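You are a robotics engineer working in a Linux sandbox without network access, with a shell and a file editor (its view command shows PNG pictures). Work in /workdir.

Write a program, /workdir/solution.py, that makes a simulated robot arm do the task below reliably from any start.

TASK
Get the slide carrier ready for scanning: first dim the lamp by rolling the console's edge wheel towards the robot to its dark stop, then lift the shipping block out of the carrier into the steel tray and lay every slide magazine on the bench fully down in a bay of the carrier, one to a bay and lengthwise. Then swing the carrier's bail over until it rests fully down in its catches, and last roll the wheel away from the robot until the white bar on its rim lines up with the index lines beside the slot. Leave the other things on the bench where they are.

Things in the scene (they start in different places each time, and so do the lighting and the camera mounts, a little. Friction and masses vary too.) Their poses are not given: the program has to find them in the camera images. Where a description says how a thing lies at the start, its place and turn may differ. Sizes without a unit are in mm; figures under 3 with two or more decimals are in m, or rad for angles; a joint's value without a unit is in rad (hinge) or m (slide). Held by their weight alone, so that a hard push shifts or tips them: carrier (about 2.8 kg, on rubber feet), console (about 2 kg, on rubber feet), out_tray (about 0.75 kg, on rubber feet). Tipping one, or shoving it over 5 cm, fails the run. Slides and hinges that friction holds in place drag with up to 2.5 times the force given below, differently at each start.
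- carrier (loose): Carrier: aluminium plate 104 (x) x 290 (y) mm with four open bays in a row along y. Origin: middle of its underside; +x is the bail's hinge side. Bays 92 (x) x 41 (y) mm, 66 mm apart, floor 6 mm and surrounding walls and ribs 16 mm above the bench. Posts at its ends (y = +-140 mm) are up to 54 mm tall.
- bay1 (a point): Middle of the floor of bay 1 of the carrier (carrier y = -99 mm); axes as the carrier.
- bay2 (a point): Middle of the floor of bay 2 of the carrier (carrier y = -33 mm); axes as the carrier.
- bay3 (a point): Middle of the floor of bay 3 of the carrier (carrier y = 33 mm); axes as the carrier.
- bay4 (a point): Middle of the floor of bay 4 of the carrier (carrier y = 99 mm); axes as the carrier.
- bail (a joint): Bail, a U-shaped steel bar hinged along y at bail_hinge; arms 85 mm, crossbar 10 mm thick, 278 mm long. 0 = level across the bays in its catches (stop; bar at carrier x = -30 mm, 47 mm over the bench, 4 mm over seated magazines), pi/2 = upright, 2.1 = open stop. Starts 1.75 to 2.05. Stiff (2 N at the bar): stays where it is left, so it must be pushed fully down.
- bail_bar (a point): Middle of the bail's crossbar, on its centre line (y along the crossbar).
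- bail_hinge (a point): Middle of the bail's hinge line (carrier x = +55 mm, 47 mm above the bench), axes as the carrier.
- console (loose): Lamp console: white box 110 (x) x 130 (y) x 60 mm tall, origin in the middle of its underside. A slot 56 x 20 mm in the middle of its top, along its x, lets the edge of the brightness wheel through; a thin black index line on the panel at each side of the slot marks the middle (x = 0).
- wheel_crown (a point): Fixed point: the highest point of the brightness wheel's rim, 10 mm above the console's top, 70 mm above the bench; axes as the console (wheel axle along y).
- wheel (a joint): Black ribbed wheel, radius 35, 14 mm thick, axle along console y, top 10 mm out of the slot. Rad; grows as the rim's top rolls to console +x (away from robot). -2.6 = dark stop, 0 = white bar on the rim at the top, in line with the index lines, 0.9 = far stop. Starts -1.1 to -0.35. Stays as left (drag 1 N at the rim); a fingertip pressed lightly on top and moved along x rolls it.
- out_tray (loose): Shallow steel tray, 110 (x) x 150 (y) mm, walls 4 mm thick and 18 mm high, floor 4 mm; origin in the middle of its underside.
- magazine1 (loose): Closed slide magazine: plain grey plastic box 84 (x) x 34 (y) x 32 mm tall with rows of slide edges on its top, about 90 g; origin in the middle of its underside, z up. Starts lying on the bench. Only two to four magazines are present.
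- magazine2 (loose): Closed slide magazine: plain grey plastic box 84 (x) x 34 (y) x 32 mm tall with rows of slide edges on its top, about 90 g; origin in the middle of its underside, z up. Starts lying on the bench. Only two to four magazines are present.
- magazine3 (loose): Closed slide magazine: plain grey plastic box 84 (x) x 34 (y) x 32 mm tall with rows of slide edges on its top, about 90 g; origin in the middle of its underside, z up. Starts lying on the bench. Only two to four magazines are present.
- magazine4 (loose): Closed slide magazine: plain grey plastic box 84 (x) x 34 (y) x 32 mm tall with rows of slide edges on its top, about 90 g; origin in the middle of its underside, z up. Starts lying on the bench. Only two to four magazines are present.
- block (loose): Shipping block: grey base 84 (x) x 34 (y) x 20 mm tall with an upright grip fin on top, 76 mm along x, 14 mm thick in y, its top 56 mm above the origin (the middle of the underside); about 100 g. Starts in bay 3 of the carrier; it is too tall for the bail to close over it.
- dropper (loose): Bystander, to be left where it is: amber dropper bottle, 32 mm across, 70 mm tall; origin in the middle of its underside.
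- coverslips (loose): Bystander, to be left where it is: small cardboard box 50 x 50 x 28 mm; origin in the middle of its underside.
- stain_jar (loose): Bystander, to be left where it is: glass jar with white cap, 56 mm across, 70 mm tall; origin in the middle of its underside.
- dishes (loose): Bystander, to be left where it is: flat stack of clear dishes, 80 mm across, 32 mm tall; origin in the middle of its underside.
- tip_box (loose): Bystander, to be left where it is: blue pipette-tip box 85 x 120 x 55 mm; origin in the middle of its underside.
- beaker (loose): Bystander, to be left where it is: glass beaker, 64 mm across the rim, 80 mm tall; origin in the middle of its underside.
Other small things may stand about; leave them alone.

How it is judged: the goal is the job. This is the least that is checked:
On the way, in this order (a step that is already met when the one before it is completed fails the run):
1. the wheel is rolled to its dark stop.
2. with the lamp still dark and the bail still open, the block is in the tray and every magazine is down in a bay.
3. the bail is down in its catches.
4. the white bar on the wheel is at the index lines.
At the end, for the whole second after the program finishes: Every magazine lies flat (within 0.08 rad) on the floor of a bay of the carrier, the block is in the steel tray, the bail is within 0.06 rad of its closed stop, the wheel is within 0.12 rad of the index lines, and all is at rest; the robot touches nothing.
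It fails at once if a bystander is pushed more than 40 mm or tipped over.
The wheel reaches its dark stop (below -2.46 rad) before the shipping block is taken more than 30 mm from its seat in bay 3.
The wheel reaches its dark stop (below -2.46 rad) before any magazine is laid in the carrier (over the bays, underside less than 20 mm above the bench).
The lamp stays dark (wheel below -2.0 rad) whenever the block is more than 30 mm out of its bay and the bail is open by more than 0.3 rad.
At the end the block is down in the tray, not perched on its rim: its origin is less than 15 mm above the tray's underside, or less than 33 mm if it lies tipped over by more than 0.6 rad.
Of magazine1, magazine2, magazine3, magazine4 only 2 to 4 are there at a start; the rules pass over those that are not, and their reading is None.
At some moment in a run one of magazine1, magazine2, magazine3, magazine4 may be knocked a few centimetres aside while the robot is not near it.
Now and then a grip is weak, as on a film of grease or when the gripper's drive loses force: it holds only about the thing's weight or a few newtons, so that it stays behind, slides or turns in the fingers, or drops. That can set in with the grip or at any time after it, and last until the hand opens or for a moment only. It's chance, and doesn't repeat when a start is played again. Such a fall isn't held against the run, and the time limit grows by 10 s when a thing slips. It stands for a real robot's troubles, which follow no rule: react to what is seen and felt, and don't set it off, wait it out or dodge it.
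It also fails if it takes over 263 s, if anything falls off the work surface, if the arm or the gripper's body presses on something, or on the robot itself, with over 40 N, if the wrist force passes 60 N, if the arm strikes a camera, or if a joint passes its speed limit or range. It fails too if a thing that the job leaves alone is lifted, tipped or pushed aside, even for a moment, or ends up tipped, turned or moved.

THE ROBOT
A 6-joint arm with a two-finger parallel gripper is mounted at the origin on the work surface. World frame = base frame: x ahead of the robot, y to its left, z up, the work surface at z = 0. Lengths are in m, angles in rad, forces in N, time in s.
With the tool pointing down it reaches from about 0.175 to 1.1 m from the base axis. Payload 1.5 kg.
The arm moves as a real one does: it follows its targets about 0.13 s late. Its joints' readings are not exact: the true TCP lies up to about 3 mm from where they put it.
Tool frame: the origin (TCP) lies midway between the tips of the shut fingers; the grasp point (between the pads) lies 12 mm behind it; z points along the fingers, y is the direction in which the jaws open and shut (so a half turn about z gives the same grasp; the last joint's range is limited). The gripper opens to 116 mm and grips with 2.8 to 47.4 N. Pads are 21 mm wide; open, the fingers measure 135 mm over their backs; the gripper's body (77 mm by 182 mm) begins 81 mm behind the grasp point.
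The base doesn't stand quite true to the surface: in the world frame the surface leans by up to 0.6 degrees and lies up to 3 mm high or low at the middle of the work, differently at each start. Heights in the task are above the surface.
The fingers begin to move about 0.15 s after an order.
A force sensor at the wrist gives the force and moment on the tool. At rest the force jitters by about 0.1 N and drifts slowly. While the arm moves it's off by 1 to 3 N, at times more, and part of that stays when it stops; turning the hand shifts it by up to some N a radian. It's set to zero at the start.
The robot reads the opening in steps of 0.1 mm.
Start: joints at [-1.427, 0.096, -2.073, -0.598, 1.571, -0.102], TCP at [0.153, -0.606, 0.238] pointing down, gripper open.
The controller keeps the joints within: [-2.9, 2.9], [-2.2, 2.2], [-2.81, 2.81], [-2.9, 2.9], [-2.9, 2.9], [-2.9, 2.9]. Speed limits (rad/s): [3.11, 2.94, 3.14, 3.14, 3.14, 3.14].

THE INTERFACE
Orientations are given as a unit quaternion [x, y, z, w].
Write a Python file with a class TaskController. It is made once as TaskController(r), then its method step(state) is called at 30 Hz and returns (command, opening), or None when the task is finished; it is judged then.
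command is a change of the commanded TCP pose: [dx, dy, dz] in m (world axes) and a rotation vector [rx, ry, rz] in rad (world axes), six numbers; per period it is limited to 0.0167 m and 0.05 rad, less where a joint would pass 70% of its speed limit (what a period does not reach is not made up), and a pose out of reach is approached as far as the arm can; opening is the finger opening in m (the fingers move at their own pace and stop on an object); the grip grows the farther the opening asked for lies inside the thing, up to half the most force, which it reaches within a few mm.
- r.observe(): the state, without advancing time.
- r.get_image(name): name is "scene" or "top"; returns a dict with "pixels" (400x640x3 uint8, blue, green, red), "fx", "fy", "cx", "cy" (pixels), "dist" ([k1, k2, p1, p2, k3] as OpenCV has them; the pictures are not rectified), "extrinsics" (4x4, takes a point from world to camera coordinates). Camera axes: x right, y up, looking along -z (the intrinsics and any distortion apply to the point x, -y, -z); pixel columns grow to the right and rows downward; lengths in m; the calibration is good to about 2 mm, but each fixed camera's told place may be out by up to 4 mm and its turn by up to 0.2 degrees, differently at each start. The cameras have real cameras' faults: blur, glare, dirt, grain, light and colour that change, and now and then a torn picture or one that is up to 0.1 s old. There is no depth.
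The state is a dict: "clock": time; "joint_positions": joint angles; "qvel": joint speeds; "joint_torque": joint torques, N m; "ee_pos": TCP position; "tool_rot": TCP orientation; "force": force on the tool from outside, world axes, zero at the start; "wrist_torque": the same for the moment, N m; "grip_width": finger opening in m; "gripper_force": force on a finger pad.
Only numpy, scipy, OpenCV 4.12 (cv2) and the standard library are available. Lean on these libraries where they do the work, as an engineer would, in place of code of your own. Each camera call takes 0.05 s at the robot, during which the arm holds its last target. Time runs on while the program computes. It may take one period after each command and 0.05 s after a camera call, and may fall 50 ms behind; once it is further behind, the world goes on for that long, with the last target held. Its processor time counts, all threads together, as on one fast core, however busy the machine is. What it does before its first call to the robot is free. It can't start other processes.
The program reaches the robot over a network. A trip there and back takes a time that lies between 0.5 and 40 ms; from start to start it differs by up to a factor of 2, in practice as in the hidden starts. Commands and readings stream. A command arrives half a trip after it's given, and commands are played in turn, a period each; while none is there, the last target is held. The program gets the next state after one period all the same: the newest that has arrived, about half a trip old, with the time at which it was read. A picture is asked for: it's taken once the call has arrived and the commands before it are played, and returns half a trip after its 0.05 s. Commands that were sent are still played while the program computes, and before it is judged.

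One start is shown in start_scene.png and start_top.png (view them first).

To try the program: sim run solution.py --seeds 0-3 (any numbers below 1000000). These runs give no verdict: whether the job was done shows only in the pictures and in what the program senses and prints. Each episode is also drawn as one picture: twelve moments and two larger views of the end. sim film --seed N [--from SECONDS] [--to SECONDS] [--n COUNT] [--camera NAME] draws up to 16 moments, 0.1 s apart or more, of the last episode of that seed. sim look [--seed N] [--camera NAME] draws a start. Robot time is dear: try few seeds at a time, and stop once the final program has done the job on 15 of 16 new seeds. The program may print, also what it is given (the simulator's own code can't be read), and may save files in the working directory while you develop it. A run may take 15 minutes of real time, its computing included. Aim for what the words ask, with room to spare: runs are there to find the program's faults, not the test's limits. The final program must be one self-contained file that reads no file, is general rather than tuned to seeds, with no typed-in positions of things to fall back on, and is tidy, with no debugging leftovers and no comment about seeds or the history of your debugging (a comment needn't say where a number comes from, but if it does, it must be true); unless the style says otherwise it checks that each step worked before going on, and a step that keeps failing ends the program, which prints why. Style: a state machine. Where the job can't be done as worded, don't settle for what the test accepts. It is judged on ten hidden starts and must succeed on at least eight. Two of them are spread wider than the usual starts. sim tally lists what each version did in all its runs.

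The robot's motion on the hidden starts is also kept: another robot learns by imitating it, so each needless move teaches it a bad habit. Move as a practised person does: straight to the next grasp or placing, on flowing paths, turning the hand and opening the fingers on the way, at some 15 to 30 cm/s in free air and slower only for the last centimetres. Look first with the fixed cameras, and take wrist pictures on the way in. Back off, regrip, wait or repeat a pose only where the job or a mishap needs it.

View /workdir/start_scene.png

View /workdir/start_top.png

```bash
cd /workdir; ls -la; sim --help; sim run --help; sim look --help; sim film --help; nproc; python3 --version
```

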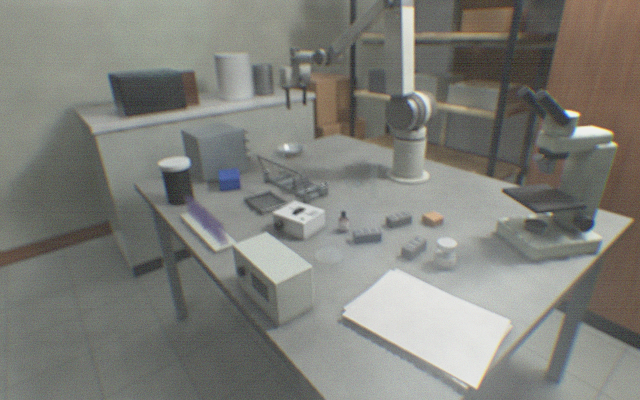

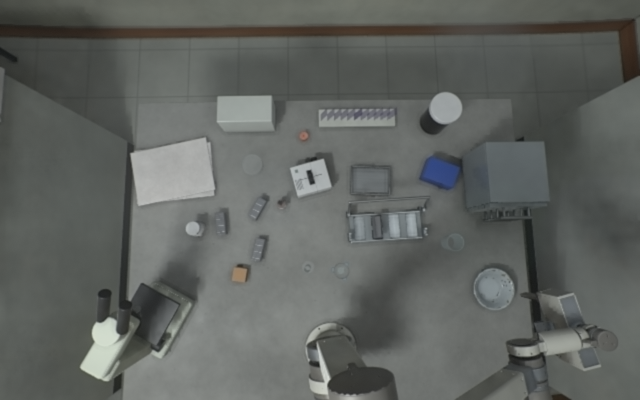

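```text
total 700
drwxr-xr-x  3 agent agent   4096 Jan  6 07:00 .
drwxr-xr-x 23 root  root    4096 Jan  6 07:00 ..
drwxr-xr-x  2 agent agent   4096 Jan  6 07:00 pics
-rw-r--r--  1 agent agent 469757 Jan  1  1970 start_scene.png
-rw-r--r--  1 agent agent 229907 Jan  1  1970 start_top.png
usage: sim [-h] {run,look,film,tally} ...

positional arguments:
  {run,look,film,tally}

options:
  -h, --help            show this help message and exit
usage: sim run [-h] [--seeds SEEDS] [--film] program

positional arguments:
  program

options:
  -h, --help     show this help message and exit
  --seeds SEEDS
  --film
usage: sim look [-h] [--seed SEED] [--camera CAMERA]

options:
  -h, --help       show this help message and exit
  --seed SEED
  --camera CAMERA
usage: sim film [-h] [--seed SEED] [--from START] [--to STOP] [--n N]
                [--camera CAMERA]

options:
  -h, --help       show this help message and exit
  --seed SEED
  --from START
  --to STOP
  --n N
  --camera CAMERA
4
Python 3.13.15
```

```bash
cd /workdir; ls pics; cat > probe.py <<'E'
import numpy as np, cv2, pickle, time, os
class TaskController:
    def __init__(s, r):
        s.r=r
        st=r.observe(); print(st)
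        d={'st':st}
        for n in ('top','scene'):
            d[n]=[r.get_image(n) for i in range(6)]
        for n in ('top','scene'):
            print({k:v for k,v in d[n][0].items() if k!='pixels'})
        print(r.observe()['clock'], dir(r))
        os.makedirs('data',exist_ok=True)
        k=len(os.listdir('data'))
        pickle.dump(d,open(f'data/s{k}.pkl','wb'))
    def step(s,st):
        return None
E
time sim run probe.py --seeds 0-1; ls data pics; sim tally
```

```bash
cd /workdir; python3 -c "
import cv2
a=cv2.imread('start_top.png');b=cv2.imread('start_scene.png')
cv2.imwrite('/tmp/a.png',cv2.resize(a[120:300,180:480],None,fx=5,fy=5,interpolation=cv2.INTER_CUBIC))
cv2.imwrite('/tmp/b.png',cv2.resize(b[130:290,200:480],None,fx=5,fy=5,interpolation=cv2.INTER_CUBIC))
"; pip list 2>/dev/null
```

View /tmp/a.png

View /tmp/b.png

```text
seed 0: ran (1.94 s)
  peaks (forces smoothed over 0.04 s; joint_speed as a share of its limit): {'wrist_N': 0.03, 'joint_speed': 0.0}
  printed:
    {'clock': 0.0, 'joint_positions': array([-1.42651932,  0.095996  , -2.0737932 , -0.59746745,  1.57079858,
           -0.10255334]), 'qvel': array([ 0.0007135 , -0.00044537, -0.00153114,  0.00018419, -0.00141042,
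           -0.00021385]), 'joint_torque': array([-4.48657713e-02, -2.81091562e+01,  2.08721166e+01, -2.37427299e+00,
            1.38809535e-03,  2.19145551e-03]), 'ee_pos': array([ 0.15257979, -0.60561824,  0.23771594]), 'tool_rot': array([ 7.88774644e-01, -6.14682015e-01, -5.49670772e-04, -5.28759556e-04]), 'force': array([0., 0., 0.]), 'wrist_torque': array([-7.11302558e-05, -1.00082542e-03,  6.05409707e-04]), 'gripper_force': 0.0, 'grip_width': 0.11606499999999999}
    {'fx': 355.1333333333333, 'fy': 355.1333333333333, 'cx': 319.5, 'cy': 199.5, 'dist': array([-0.05,  0.06,  0.  ,  0.  ,  0.  ]), 'extrinsics': array([[-0.00591238, -0.99997535, -0.00378667,  0.01977038],
           [ 0.9924225 , -0.00633239,  0.12270891, -0.5404283 ],
           [-0.12272986, -0.00303247,  0.99243548, -1.29062043],
           [ 0.        ,  0.        ,  0.        ,  1.        ]])}
    {'fx': 366.73, 'fy': 366.79, 'cx': 320.78, 'cy': 191.74, 'dist': array([-3.283e-02,  3.659e-02, -2.300e-04,  3.000e-05, -1.260e-02]), 'extrinsics': array([[-0.79860593,  0.60175433,  0.01096773,  0.39393422],
           [-0.24491595, -0.34157337,  0.90738295,  0.05311474],
           [ 0.54976791,  0.72195523,  0.42016175, -1.5959107 ],
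           [ 0.        ,  0.        ,  0.        ,  1.        ]])}
    0.6417 ['MotionError', '__class__', '__delattr__', '__dict__', '__dir__', '__doc__', '__eq__', '__format__', '__ge__', '__getattribute__', '__getstate__', '__gt__', '__hash__', '__init__', '__init_subclass__', '__le__', '__lt__', '__module__', '__ne__', '__new__', '__reduce__', '__reduce_ex__', '__repr__', '__setattr__', '__sizeof__', '__str__', '__subclasshook__', '__weakref__', 'get_image', 'observe']
seed 1: ran (1.92 s)
  peaks (forces smoothed over 0.04 s; joint_speed as a share of its limit): {'wrist_N': 0.04, 'joint_speed': 0.0}
  printed:
    {'clock': 0.0, 'joint_positions': array([-1.42649955,  0.09602232, -2.07382576, -0.59749212,  1.57080085,
           -0.10248782]), 'qvel': array([-0.00033016,  0.00033728, -0.0013988 ,  0.00010551,  0.00178933,
            0.00119302]), 'joint_torque': array([ 1.71771757e-01, -2.83278971e+01,  2.08112154e+01, -2.36909335e+00,
            1.54579343e-02,  5.18115416e-03]), 'ee_pos': array([ 0.15259054, -0.605603  ,  0.23768499]), 'tool_rot': array([ 7.88760570e-01, -6.14700053e-01, -5.61252952e-04, -5.41398925e-04]), 'force': array([0., 0., 0.]), 'wrist_torque': array([0.01160014, 0.00773298, 0.00437106]), 'gripper_force': 0.0, 'grip_width': 0.11606499999999999}
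    {'fx': 355.1333333333333, 'fy': 355.1333333333333, 'cx': 319.5, 'cy': 199.5, 'dist': array([-0.05,  0.06,  0.  ,  0.  ,  0.  ]), 'extrinsics': array([[-2.01158208e-02, -9.99796170e-01, -1.72377602e-03,
             4.03786512e-02],
           [ 9.92235546e-01, -2.01752962e-02,  1.22725620e-01,
            -5.38539357e-01],
           [-1.22735382e-01,  7.58334729e-04,  9.92439142e-01,
            -1.31218868e+00],
           [ 0.00000000e+00,  0.00000000e+00,  0.00000000e+00,
             1.00000000e+00]])}
    {'fx': 366.73, 'fy': 366.79, 'cx': 320.78, 'cy': 191.74, 'dist': array([-3.283e-02,  3.659e-02, -2.300e-04,  3.000e-05, -1.260e-02]), 'extrinsics': array([[-0.78741505,  0.6162873 ,  0.0129424 ,  0.38272028],
           [-0.23499738, -0.31952836,  0.91797487,  0.05596092],
           [ 0.56987171,  0.71978579,  0.39642735, -1.57406783],
           [ 0.        ,  0.        ,  0.        ,  1.        ]])}
    0.625 ['MotionError', '__class__', '__delattr__', '__dict__', '__dir__', '__doc__', '__eq__', '__format__', '__ge__', '__getattribute__', '__getstate__', '__gt__', '__hash__', '__init__', '__init_subclass__', '__le__', '__lt__', '__module__', '__ne__', '__new__', '__reduce__', '__reduce_ex__', '__repr__', '__setattr__', '__sizeof__', '__str__', '__subclasshook__', '__weakref__', 'get_image', 'observe']
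2 run
data:
s0.pkl
s1.pkl

pics:
version 1, probe.py: 2 runs, on seeds 0-1; peak wrist force 0 N, highest fall 0 mm, largest shift of a thing to be left alone 0 mm
The program as it stands hasn't run.

real	0m6.380s
user	0m0.018s
sys	0m0.009s
```

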